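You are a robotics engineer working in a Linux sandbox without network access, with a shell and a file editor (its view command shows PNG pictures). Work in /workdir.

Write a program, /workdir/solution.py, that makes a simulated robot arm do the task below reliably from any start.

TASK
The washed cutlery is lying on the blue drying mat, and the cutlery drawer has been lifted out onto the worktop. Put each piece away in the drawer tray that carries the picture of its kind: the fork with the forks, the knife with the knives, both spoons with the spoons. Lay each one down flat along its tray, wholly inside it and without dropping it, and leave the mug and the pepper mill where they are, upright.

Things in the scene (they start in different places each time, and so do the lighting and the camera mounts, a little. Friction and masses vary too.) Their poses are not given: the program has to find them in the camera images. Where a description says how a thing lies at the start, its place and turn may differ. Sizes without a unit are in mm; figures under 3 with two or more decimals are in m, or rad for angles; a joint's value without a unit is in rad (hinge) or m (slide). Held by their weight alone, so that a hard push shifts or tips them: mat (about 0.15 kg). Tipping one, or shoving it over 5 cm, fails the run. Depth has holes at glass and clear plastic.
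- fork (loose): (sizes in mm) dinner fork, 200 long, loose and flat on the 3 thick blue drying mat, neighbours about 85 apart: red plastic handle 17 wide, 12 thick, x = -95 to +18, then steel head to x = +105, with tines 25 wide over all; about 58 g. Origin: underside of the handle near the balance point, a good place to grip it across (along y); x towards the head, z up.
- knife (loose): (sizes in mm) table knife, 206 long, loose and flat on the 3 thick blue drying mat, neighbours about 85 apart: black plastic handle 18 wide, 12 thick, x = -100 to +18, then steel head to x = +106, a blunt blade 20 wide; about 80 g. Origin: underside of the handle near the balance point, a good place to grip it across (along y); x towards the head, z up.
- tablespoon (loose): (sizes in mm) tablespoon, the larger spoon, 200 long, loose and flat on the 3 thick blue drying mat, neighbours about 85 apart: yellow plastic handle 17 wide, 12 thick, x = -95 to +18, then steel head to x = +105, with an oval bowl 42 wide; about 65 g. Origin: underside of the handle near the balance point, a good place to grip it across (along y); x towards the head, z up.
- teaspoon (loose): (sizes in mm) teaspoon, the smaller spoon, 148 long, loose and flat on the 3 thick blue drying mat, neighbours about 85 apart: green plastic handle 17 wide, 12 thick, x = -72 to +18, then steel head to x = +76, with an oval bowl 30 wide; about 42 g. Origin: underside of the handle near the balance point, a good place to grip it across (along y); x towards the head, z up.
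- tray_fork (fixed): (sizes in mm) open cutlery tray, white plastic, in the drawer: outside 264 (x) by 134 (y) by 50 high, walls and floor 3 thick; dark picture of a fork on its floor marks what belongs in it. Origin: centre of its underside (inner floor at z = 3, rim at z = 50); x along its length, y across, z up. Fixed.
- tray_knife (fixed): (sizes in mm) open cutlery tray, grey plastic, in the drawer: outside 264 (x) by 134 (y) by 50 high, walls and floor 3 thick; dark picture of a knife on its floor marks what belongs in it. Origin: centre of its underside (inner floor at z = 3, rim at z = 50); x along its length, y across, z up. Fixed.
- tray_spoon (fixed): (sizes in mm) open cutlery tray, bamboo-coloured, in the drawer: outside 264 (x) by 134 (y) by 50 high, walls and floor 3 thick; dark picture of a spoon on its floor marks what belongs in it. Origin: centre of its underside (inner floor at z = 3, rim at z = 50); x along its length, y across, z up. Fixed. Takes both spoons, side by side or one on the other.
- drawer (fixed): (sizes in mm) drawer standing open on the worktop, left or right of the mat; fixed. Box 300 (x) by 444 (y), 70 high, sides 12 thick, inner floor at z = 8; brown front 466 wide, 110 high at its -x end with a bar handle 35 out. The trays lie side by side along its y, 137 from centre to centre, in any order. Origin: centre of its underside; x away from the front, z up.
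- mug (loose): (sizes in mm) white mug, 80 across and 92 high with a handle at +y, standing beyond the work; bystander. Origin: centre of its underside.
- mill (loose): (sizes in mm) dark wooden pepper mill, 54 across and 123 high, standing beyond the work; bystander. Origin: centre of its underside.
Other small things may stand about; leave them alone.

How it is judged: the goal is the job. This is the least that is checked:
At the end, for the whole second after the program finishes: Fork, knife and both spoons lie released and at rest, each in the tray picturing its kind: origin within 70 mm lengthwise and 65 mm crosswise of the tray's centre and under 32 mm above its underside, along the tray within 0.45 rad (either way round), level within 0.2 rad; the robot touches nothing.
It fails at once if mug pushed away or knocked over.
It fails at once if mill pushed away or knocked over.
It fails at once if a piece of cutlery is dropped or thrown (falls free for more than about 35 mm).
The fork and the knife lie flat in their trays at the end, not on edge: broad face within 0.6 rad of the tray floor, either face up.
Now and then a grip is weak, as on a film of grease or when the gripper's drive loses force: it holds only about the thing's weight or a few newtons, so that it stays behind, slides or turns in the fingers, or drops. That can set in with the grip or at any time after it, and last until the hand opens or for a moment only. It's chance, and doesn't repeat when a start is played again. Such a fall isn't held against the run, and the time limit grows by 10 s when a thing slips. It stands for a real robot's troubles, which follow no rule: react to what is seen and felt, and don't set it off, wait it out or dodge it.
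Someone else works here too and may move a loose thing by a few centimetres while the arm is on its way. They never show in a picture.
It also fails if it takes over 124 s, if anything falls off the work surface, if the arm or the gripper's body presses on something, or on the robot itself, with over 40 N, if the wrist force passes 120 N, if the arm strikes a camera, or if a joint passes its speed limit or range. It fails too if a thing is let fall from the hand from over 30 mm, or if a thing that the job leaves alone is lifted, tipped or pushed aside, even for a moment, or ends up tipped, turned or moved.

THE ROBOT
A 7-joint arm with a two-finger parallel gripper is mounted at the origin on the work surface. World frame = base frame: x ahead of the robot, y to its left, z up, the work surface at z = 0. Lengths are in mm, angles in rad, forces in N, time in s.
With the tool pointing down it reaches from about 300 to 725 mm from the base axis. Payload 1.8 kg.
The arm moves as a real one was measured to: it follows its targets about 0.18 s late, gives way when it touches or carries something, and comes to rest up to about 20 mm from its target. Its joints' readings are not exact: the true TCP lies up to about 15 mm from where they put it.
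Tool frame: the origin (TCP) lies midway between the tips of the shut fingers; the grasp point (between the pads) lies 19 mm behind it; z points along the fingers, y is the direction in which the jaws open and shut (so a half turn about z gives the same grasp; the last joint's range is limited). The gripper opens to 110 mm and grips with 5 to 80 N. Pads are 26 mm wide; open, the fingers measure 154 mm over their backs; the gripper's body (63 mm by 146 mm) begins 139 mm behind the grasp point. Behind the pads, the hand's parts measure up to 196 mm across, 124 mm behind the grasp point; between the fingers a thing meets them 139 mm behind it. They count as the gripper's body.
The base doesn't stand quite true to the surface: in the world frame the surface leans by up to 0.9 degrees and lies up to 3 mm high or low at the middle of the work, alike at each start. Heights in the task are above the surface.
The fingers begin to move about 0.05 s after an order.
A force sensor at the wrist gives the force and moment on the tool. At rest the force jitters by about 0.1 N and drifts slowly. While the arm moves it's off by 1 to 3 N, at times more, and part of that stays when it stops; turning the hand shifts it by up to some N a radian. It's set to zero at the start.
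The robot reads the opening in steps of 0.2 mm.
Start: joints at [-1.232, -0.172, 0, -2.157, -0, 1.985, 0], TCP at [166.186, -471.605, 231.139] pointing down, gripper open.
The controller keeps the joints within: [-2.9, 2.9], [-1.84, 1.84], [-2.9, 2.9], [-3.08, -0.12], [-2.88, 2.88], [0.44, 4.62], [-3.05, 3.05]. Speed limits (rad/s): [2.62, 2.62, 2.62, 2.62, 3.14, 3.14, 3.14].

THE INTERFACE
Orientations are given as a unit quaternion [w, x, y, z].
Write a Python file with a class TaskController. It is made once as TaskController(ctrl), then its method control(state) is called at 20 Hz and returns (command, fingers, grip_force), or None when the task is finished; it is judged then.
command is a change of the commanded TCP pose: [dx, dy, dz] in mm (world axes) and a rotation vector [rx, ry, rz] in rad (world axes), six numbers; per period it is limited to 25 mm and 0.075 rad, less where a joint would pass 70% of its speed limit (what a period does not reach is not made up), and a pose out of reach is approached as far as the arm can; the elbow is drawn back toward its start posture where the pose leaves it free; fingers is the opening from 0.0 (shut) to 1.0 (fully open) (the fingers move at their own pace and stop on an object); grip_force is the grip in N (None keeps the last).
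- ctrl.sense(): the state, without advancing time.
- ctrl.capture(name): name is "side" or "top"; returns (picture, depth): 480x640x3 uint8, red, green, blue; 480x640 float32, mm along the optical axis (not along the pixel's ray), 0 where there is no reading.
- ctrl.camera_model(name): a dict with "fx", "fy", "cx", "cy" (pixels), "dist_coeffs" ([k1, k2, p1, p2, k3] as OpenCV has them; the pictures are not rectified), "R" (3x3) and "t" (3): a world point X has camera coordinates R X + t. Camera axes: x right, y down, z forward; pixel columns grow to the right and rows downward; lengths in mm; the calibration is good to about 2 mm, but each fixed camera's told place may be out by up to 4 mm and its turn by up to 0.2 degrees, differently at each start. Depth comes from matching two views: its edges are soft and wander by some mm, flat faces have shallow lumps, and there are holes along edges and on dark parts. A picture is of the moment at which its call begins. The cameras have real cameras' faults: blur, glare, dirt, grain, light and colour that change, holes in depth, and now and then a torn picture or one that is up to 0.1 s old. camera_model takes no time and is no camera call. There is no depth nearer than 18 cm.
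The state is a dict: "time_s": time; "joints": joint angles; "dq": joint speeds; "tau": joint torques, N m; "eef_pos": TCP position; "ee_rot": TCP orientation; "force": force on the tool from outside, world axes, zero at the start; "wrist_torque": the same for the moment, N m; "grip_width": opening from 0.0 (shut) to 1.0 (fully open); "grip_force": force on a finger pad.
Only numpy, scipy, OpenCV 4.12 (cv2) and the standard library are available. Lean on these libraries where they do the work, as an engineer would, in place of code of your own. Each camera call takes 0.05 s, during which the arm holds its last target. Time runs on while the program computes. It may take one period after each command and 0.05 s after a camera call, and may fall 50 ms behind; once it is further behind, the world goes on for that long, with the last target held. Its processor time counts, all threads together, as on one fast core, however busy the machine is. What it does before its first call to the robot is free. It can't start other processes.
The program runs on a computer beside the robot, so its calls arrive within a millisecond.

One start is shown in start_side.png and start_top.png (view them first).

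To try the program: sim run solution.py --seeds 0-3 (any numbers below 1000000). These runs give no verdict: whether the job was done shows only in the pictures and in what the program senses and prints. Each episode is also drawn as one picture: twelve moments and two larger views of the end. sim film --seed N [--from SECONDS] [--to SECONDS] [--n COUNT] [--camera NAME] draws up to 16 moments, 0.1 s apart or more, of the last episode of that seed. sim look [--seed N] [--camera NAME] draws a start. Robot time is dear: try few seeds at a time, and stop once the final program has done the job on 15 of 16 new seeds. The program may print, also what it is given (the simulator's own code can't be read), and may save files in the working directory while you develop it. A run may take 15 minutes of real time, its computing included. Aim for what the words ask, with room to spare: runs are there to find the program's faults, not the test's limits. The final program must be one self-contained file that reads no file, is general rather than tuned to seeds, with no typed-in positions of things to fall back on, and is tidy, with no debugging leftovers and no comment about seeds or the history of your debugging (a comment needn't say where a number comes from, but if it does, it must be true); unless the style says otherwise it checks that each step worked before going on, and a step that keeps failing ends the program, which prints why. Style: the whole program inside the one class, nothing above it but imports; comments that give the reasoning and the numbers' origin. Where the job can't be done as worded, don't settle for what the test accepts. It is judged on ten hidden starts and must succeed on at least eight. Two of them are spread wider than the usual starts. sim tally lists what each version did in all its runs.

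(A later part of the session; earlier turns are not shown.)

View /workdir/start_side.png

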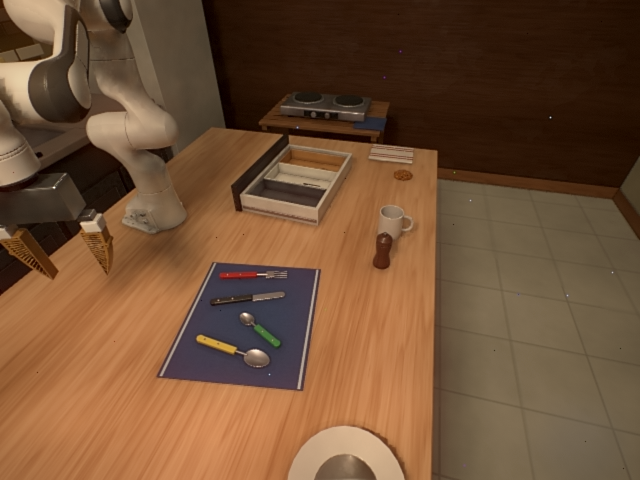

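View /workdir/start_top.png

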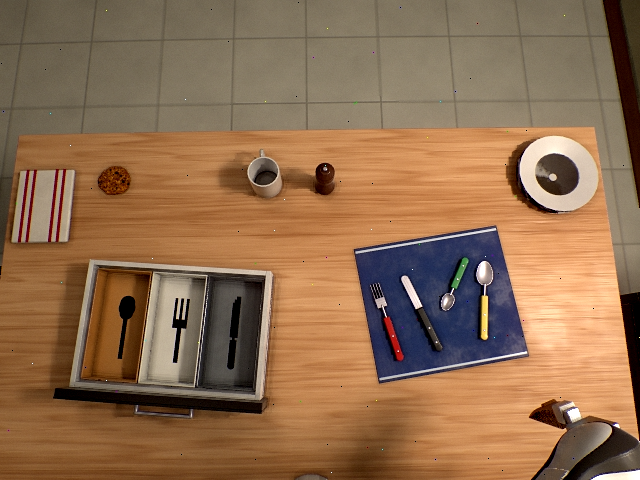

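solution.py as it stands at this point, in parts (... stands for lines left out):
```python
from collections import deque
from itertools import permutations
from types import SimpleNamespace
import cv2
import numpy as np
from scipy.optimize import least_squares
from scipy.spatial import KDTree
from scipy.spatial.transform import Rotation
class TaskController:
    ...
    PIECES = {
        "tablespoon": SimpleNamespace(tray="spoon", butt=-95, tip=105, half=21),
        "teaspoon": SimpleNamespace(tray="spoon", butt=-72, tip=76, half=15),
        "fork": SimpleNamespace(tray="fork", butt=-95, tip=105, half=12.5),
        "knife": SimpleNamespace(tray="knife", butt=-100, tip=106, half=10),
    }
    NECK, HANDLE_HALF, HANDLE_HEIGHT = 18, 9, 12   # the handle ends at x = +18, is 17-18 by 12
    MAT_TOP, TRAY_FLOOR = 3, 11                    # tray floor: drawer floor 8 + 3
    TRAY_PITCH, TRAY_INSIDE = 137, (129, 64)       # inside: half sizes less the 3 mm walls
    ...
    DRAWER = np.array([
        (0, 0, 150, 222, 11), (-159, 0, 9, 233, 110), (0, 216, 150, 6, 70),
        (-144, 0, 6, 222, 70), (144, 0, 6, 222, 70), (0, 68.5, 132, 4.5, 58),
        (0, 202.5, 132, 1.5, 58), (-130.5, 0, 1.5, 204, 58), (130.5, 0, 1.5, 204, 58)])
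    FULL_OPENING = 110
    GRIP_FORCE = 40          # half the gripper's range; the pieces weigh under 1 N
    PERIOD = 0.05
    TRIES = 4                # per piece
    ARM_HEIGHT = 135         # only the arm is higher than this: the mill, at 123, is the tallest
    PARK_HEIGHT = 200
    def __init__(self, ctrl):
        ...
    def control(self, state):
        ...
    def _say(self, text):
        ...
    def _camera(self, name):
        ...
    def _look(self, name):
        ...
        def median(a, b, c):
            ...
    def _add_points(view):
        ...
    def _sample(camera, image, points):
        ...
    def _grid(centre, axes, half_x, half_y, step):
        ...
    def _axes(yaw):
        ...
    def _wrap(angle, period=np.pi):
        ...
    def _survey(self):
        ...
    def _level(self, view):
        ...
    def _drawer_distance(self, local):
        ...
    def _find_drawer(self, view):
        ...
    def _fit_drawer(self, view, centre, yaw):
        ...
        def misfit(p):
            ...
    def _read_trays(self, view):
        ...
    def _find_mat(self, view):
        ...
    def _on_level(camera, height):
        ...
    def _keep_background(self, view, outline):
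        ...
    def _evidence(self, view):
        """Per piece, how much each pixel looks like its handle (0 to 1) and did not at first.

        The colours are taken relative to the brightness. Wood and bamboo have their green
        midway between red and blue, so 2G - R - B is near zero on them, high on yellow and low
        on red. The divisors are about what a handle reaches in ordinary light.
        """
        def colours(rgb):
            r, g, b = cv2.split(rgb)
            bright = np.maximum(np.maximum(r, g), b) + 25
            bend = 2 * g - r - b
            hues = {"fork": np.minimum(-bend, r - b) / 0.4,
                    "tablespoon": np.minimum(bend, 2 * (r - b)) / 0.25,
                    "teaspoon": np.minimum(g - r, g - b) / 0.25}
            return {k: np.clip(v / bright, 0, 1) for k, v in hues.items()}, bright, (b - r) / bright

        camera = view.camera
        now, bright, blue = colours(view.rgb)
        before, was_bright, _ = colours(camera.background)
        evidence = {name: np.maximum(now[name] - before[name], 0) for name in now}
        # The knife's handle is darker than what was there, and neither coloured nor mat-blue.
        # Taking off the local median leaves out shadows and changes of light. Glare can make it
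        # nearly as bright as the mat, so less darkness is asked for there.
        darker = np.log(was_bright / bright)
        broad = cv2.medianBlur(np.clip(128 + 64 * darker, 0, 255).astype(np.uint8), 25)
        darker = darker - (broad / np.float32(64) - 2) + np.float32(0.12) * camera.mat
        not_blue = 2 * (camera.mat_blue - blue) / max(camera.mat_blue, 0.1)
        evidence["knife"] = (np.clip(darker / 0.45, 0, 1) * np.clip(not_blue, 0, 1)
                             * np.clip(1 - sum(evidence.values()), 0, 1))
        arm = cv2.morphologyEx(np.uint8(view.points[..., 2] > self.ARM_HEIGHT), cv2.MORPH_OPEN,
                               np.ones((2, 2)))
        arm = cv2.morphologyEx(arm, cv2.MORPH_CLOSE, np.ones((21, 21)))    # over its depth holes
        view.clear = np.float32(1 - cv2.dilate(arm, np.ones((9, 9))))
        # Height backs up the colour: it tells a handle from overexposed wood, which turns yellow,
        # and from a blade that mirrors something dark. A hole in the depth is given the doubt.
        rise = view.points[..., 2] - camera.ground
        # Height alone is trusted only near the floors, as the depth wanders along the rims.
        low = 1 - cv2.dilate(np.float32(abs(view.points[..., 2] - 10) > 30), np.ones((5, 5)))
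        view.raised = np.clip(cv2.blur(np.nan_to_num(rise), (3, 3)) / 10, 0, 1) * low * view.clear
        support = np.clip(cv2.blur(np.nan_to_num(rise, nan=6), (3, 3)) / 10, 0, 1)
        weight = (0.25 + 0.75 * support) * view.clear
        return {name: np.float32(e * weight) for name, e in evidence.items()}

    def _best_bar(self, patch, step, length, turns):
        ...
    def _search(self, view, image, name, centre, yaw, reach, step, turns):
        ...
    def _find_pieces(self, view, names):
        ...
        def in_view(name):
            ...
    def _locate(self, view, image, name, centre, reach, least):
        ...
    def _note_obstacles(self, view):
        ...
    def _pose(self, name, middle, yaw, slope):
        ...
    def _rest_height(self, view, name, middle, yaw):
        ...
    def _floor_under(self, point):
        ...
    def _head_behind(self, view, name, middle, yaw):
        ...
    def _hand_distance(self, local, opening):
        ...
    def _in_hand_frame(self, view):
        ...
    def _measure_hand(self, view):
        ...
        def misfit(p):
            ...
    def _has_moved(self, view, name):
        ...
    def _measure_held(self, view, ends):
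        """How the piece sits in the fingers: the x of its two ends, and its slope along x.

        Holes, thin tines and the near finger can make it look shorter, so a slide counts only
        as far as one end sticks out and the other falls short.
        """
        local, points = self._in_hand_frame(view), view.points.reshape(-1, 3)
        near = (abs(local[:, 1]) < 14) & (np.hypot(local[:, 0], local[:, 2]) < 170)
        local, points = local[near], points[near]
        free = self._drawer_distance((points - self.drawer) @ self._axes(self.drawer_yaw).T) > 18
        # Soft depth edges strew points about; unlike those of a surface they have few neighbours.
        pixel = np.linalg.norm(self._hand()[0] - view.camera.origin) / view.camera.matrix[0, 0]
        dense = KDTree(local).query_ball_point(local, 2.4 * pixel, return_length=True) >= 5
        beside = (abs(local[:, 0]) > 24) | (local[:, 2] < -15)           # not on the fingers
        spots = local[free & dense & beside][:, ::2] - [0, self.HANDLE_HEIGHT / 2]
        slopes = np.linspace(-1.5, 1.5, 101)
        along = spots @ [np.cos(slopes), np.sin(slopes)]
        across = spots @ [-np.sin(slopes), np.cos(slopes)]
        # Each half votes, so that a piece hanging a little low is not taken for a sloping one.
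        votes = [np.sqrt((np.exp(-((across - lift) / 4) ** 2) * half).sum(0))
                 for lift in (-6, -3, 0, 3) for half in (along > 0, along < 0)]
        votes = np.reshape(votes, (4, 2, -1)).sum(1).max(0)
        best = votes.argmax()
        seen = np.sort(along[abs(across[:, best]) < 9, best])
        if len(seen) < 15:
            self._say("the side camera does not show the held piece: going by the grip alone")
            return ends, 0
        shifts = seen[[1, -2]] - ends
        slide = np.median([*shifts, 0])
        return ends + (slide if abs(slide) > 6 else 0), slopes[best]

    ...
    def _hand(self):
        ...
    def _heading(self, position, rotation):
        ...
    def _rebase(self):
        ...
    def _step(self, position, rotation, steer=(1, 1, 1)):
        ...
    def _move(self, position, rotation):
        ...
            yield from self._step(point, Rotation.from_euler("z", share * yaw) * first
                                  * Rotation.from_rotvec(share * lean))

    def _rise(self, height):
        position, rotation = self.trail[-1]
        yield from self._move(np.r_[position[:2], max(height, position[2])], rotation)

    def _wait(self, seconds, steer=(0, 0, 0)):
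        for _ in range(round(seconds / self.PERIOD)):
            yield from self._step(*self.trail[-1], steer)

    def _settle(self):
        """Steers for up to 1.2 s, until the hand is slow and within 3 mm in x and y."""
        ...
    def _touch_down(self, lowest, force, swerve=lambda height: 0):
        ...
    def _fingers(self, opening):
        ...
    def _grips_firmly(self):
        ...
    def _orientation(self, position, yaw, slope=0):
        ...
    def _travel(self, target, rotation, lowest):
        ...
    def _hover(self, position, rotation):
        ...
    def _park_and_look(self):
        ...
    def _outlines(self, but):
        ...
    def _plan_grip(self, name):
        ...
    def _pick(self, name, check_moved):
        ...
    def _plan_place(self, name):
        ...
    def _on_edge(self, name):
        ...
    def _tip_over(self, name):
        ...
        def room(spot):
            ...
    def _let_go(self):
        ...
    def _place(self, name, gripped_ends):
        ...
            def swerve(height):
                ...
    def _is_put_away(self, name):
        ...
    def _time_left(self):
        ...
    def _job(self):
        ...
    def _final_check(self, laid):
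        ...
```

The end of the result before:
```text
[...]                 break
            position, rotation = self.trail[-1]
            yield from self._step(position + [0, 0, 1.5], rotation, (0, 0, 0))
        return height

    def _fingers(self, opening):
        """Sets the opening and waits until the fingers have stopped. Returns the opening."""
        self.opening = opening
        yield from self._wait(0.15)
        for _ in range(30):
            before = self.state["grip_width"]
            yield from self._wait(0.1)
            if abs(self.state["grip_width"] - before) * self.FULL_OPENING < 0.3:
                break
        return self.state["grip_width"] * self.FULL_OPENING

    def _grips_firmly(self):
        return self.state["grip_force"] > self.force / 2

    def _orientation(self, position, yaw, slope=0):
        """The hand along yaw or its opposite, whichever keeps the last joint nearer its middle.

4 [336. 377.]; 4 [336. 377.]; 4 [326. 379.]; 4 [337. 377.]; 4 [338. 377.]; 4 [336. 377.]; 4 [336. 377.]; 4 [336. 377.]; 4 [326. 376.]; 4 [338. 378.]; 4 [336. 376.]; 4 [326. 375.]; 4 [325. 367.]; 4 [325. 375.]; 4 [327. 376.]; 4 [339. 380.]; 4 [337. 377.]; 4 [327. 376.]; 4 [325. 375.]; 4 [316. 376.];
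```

```bash
cd /workdir; python3 - <<'E'
s=open('solution.py').read()
def sub(a,b):
    global s
    assert s.count(a)==1,a
    s=s.replace(a,b)
c='''        # Height backs up the colour: it tells a handle from overexposed wood, which turns yellow,
        # and from a blade that mirrors something dark. A hole in the depth is given the doubt.
'''
sub(c,"")
sub("        support = np.clip(",c+"        support = np.clip(")
sub("def _wait(self, seconds, steer=(0, 0, 0)):","def _wait(self, seconds):")
sub("self._step(*self.trail[-1], steer)","self._step(*self.trail[-1], steer=(0, 0, 0))")
sub("        shifts = seen[[1, -2]] - ends\n        slide = np.median([*shifts, 0])","        slide = np.median([*(seen[[1, -2]] - ends), 0])")
open('solution.py','w').write(s)
E
sim run solution.py --seeds 100-107
cat > mont.py <<'E'
import cv2,numpy as np,glob,sys,os
I=[]
for s in range(int(sys.argv[1]),int(sys.argv[2])+1):
    im=cv2.imread(max(glob.glob(f'pics/film_*_{s}.png'),key=os.path.getmtime))[675+90:,:600].copy();cv2.putText(im,str(s),(5,20),0,.7,(0,255,255),2);I.append(im)
while len(I)%3:I.append(I[0]*0)
cv2.imwrite('m.png',np.vstack([np.hstack(I[i:i+3]) for i in range(0,len(I),3)]))
E
python3 mont.py 100 107
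```

View /workdir/m.png

```text
seed 100: ran (63.51 s, 0.66 s of it while the program computed)
  peaks (forces smoothed over 0.04 s; joint_speed as a share of its limit): {'wrist_N': 7.67, 'joint_speed': 0.4}
  printed:
     15.6 s  the tablespoon is laid in its tray
     29.4 s  the teaspoon is laid in its tray
     44.9 s  the fork is laid in its tray
     58.7 s  the knife is laid in its tray
     62.0 s  done: all four pieces are seen in their trays
seed 101: ran (63.18 s, 0.68 s of it while the program computed)
  peaks (forces smoothed over 0.04 s; joint_speed as a share of its limit): {'wrist_N': 9.7, 'joint_speed': 0.35}
  printed:
     14.6 s  the tablespoon is laid in its tray
     30.2 s  the teaspoon is laid in its tray
     44.6 s  the fork is laid in its tray
     58.5 s  the knife is laid in its tray
     61.7 s  done: all four pieces are seen in their trays
seed 102: ran (69.2 s, 0.7 s of it while the program computed)
  peaks (forces smoothed over 0.04 s; joint_speed as a share of its limit): {'wrist_N': 8.52, 'joint_speed': 0.35}
  printed:
     16.2 s  the tablespoon is laid in its tray
     31.6 s  the teaspoon is laid in its tray
     47.8 s  the fork is laid in its tray
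     56.0 s  the grip on the knife is weak: taking hold again
     64.2 s  the knife is laid in its tray
     67.7 s  done: all four pieces are seen in their trays
seed 103: ran (63.74 s, 0.69 s of it while the program computed)
  peaks (forces smoothed over 0.04 s; joint_speed as a share of its limit): {'wrist_N': 10.51, 'joint_speed': 0.32}
  printed:
     14.3 s  the tablespoon is laid in its tray
     28.6 s  the teaspoon is laid in its tray
     44.2 s  the fork is laid in its tray
     59.0 s  the knife is laid in its tray
     62.3 s  done: all four pieces are seen in their trays
seed 104: ran (62.98 s, 0.68 s of it while the program computed)
  peaks (forces smoothed over 0.04 s; joint_speed as a share of its limit): {'wrist_N': 8.83, 'joint_speed': 0.34}
  printed:
     15.3 s  the tablespoon is laid in its tray
     30.6 s  the teaspoon is laid in its tray
     44.0 s  the fork is laid in its tray
     58.1 s  the knife is laid in its tray
     61.5 s  done: all four pieces are seen in their trays
seed 105: ran (66.47 s, 0.72 s of it while the program computed)
  peaks (forces smoothed over 0.04 s; joint_speed as a share of its limit): {'wrist_N': 8.17, 'joint_speed': 0.4}
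  printed:
     16.2 s  the tablespoon is laid in its tray
     31.9 s  the teaspoon is laid in its tray
     46.3 s  the fork is laid in its tray
     61.3 s  the knife is laid in its tray
     65.0 s  done: all four pieces are seen in their trays
seed 106: ran (59.97 s, 0.67 s of it while the program computed)
  peaks (forces smoothed over 0.04 s; joint_speed as a share of its limit): {'wrist_N': 9.44, 'joint_speed': 0.32}
  printed:
     13.3 s  the tablespoon is laid in its tray
     26.1 s  the teaspoon is laid in its tray
     41.1 s  the fork is laid in its tray
     55.4 s  the knife is laid in its tray
     58.5 s  done: all four pieces are seen in their trays
seed 107: ran (63.86 s, 0.76 s of it while the program computed)
  peaks (forces smoothed over 0.04 s; joint_speed as a share of its limit): {'wrist_N': 7.88, 'joint_speed': 0.33}
  printed:
     15.2 s  the tablespoon is laid in its tray
     30.2 s  the teaspoon is laid in its tray
     45.0 s  the fork is laid in its tray
     59.1 s  the knife is laid in its tray
     62.4 s  done: all four pieces are seen in their trays
seed 100 drawn, picture: /workdir/pics/film_49_100.png
seed 101 drawn, picture: /workdir/pics/film_49_101.png
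seed 102 drawn, picture: /workdir/pics/film_49_102.png
seed 103 drawn, picture: /workdir/pics/film_49_103.png
seed 104 drawn, picture: /workdir/pics/film_49_104.png
seed 105 drawn, picture: /workdir/pics/film_49_105.png
seed 106 drawn, picture: /workdir/pics/film_49_106.png
seed 107 drawn, picture: /workdir/pics/film_49_107.png
8 run
```

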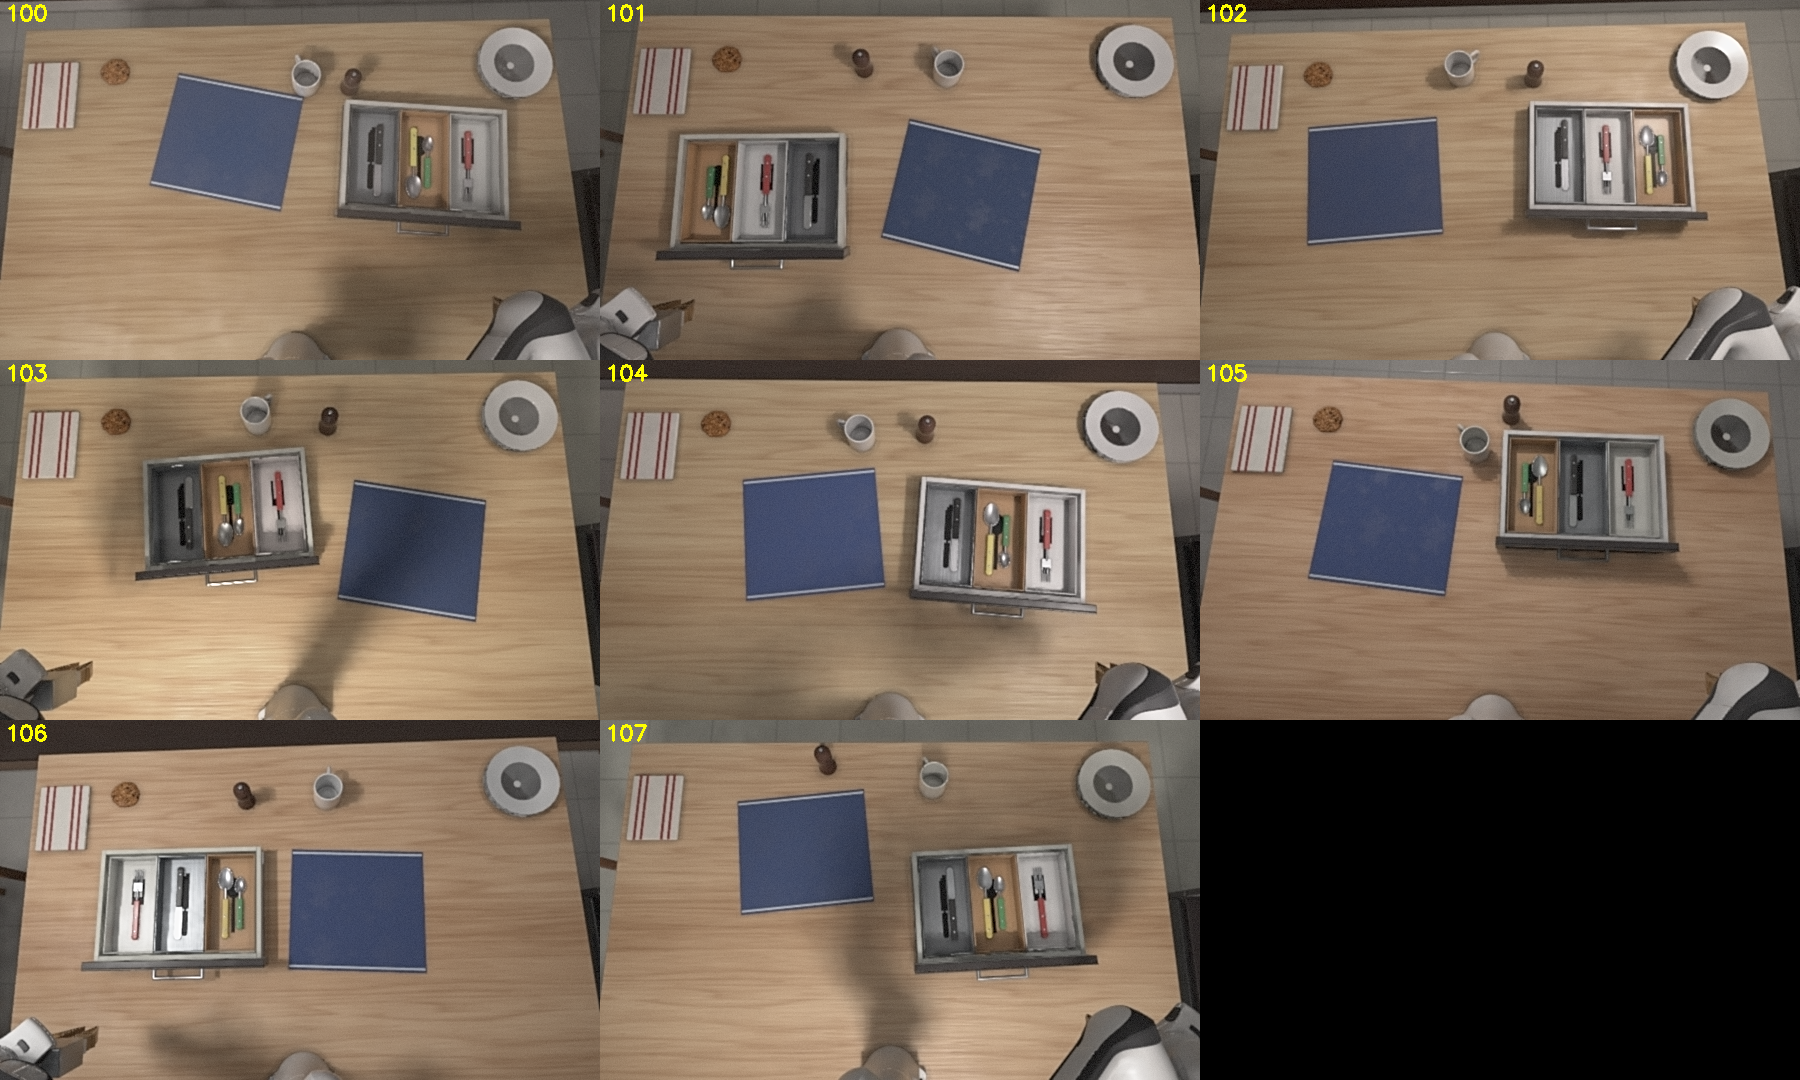

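```bash
cd /workdir; sim run solution.py --seeds 108-115 | grep -v -e 'is laid' -e drawn; python3 mont.py 108 115
```

View /workdir/m.png

```text
seed 108: ran (68.0 s, 0.7 s of it while the program computed)
  peaks (forces smoothed over 0.04 s; joint_speed as a share of its limit): {'wrist_N': 8.5, 'joint_speed': 0.39}
  printed:
     66.5 s  done: all four pieces are seen in their trays
seed 109: ran (61.85 s, 0.8 s of it while the program computed)
  peaks (forces smoothed over 0.04 s; joint_speed as a share of its limit): {'wrist_N': 7.16, 'joint_speed': 0.3}
  printed:
     60.4 s  done: all four pieces are seen in their trays
seed 110: ran (60.75 s, 0.7 s of it while the program computed)
  peaks (forces smoothed over 0.04 s; joint_speed as a share of its limit): {'wrist_N': 8.94, 'joint_speed': 0.46}
  printed:
     59.3 s  done: all four pieces are seen in their trays
seed 111: ran (66.84 s, 0.69 s of it while the program computed)
  peaks (forces smoothed over 0.04 s; joint_speed as a share of its limit): {'wrist_N': 10.63, 'joint_speed': 0.33}
  printed:
     65.4 s  done: all four pieces are seen in their trays
seed 112: ran (64.5 s, 0.65 s of it while the program computed)
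  peaks (forces smoothed over 0.04 s; joint_speed as a share of its limit): {'wrist_N': 9.17, 'joint_speed': 0.36}
  printed:
     63.0 s  done: all four pieces are seen in their trays
seed 113: ran (64.7 s, 0.75 s of it while the program computed)
  peaks (forces smoothed over 0.04 s; joint_speed as a share of its limit): {'wrist_N': 8.27, 'joint_speed': 0.46}
  printed:
     63.2 s  done: all four pieces are seen in their trays
seed 114: ran (60.26 s, 0.76 s of it while the program computed)
  peaks (forces smoothed over 0.04 s; joint_speed as a share of its limit): {'wrist_N': 8.57, 'joint_speed': 0.3}
  printed:
     58.8 s  done: all four pieces are seen in their trays
seed 115: ran (69.86 s, 0.76 s of it while the program computed)
  peaks (forces smoothed over 0.04 s; joint_speed as a share of its limit): {'wrist_N': 9.15, 'joint_speed': 0.34}
  printed:
     68.4 s  done: all four pieces are seen in their trays
8 run
```

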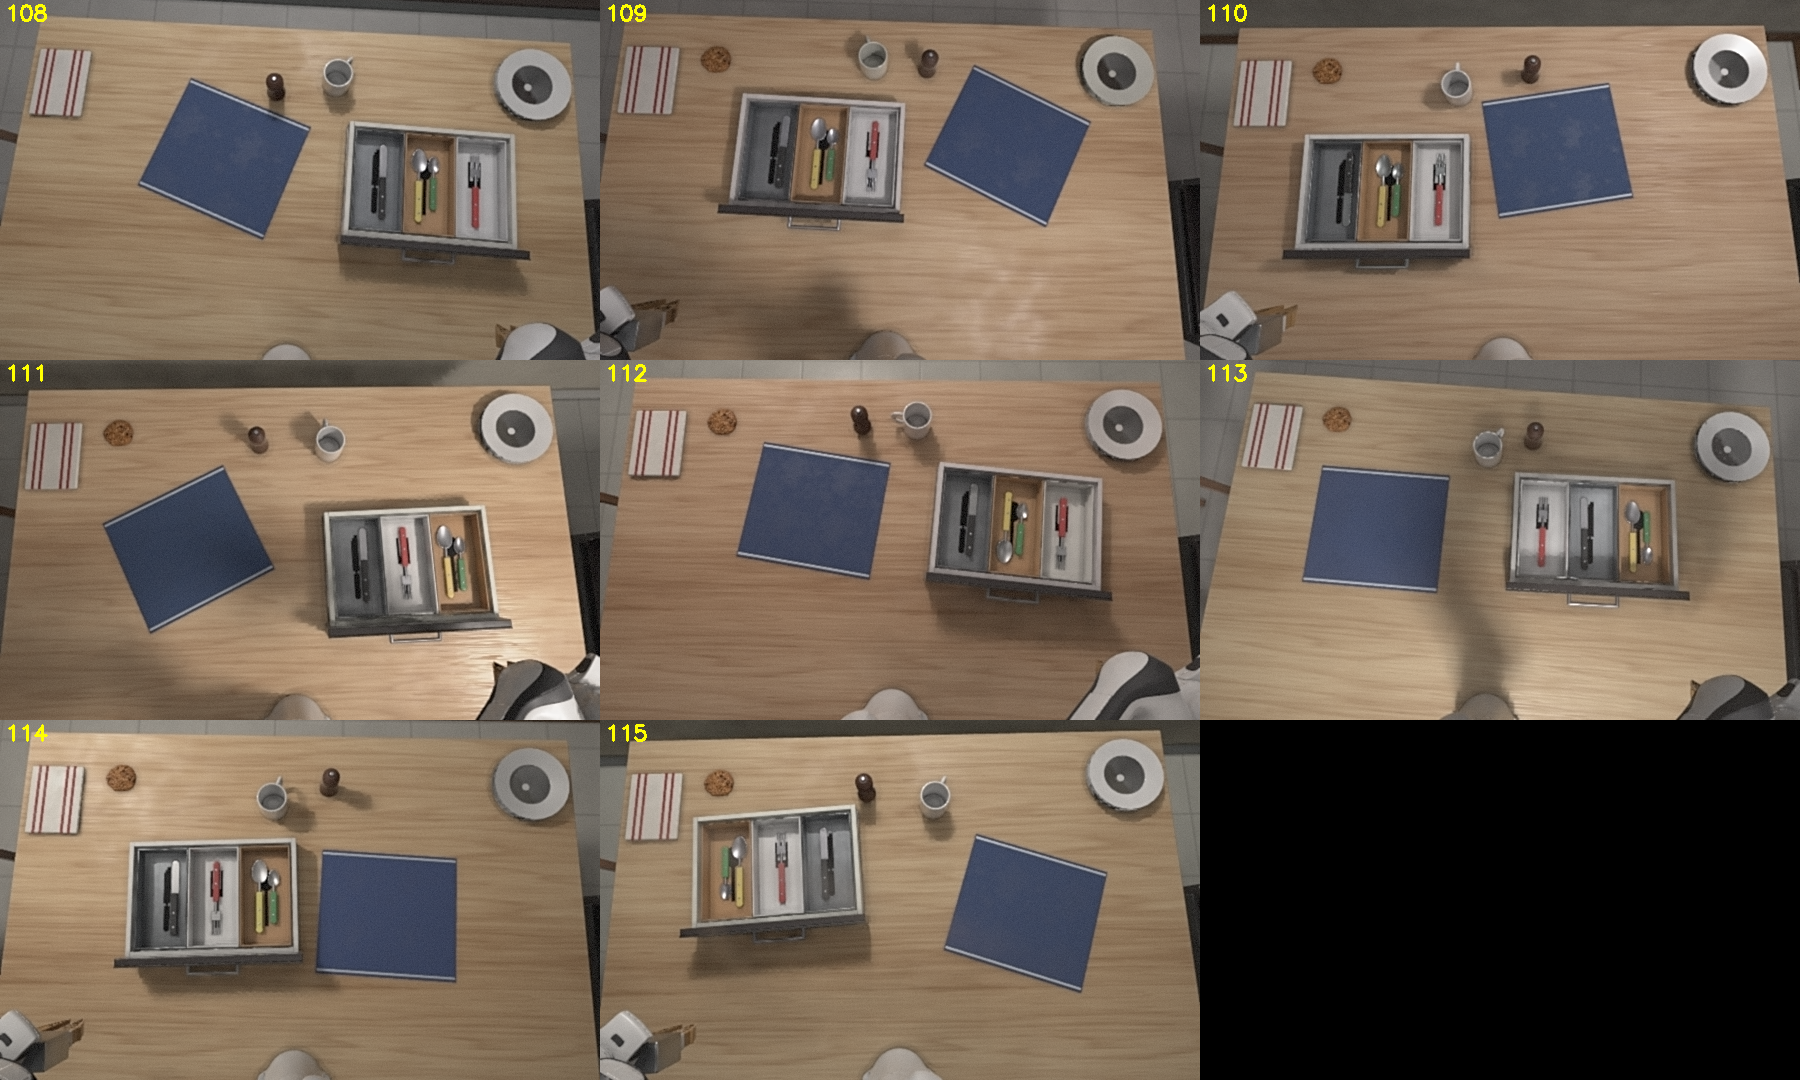

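```bash
cd /workdir; sim tally | tail -25; grep -n -i -e dbg -e seed -e pickle -e 'open(' solution.py; mkdir -p dev && mv t.py t?.py *_tail.py v*.py exp?.py grab.py off.py rep.py mont.py dev.py *.txt [mso]*.png t.png dev/ 2>/dev/null; mv dev/start_*.png . ; ls
```

```text
versions 1-3: 21 runs
version 4, exp2.py: 1 runs, on seeds 3; peak wrist force 1 N, highest fall 0 mm, largest shift of a thing to be left alone 0 mm
version 5, t.py: 2 runs, on seeds 0-1; peak wrist force 10 N, highest fall 0 mm, largest shift of a thing to be left alone 1 mm
version 6, t.py: 4 runs, on seeds 2-5; peak wrist force 10 N, highest fall 0 mm, largest shift of a thing to be left alone 2 mm
version 7, ta.py: 1 runs, on seeds 6; peak wrist force 44 N, highest fall 0 mm, largest shift of a thing to be left alone 1 mm
version 8, tb.py: 1 runs, on seeds 7; peak wrist force 8 N, highest fall 0 mm, largest shift of a thing to be left alone 4 mm
version 9, ta.py: 1 runs, on seeds 6; peak wrist force 15 N, highest fall 3 mm, largest shift of a thing to be left alone 1 mm
version 10, tb.py: 1 runs, on seeds 8; peak wrist force 10 N, highest fall 2 mm, largest shift of a thing to be left alone 0 mm
version 11, tb.py: 1 runs, on seeds 8; peak wrist force 10 N, highest fall 0 mm, largest shift of a thing to be left alone 4 mm
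version 12, t.py: 6 runs, on seeds 9-14; peak wrist force 9 N, highest fall 0 mm, largest shift of a thing to be left alone 1 mm
version 13, tm.py: 1 runs, on seeds 15; peak wrist force 9 N, highest fall 0 mm, largest shift of a thing to be left alone 1 mm
version 14, tp.py: 1 runs, on seeds 11; peak wrist force 10 N, highest fall 0 mm, largest shift of a thing to be left alone 7 mm
version 15, solution.py as it stands: 16 runs, on seeds 100-115; peak wrist force 11 N, highest fall 0 mm, largest shift of a thing to be left alone 3 mm
data
dev
pics
solution.py
start_side.png
start_top.png
```

```bash
cd /workdir; cat > dev/shift.py <<'E'
import pickle,cv2,numpy as np
I=[]
for tag in ('397_-344','419_-313','533_304'):
    V=[v for v in pickle.load(open(f'data/r{tag}.pkl','rb'))['views'] if v['name']=='top']
    a,b=(cv2.cvtColor(v['rgb'],cv2.COLOR_RGB2GRAY).astype(np.float32) for v in (V[0],V[-1]))
    d=np.log((b+20)/(a+20));d-=cv2.GaussianBlur(d,(0,0),8)
    I.append(np.clip(128+300*d,0,255).astype(np.uint8)[110:440])
cv2.imwrite('dev/m.png',np.hstack(I))
E
python3 dev/shift.py
```

View /workdir/dev/m.png

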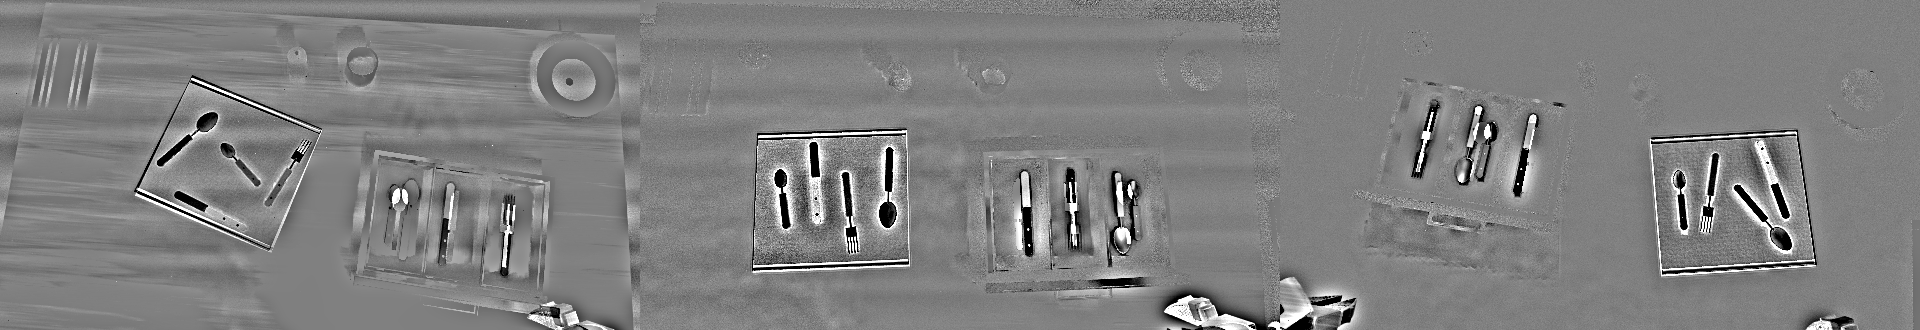

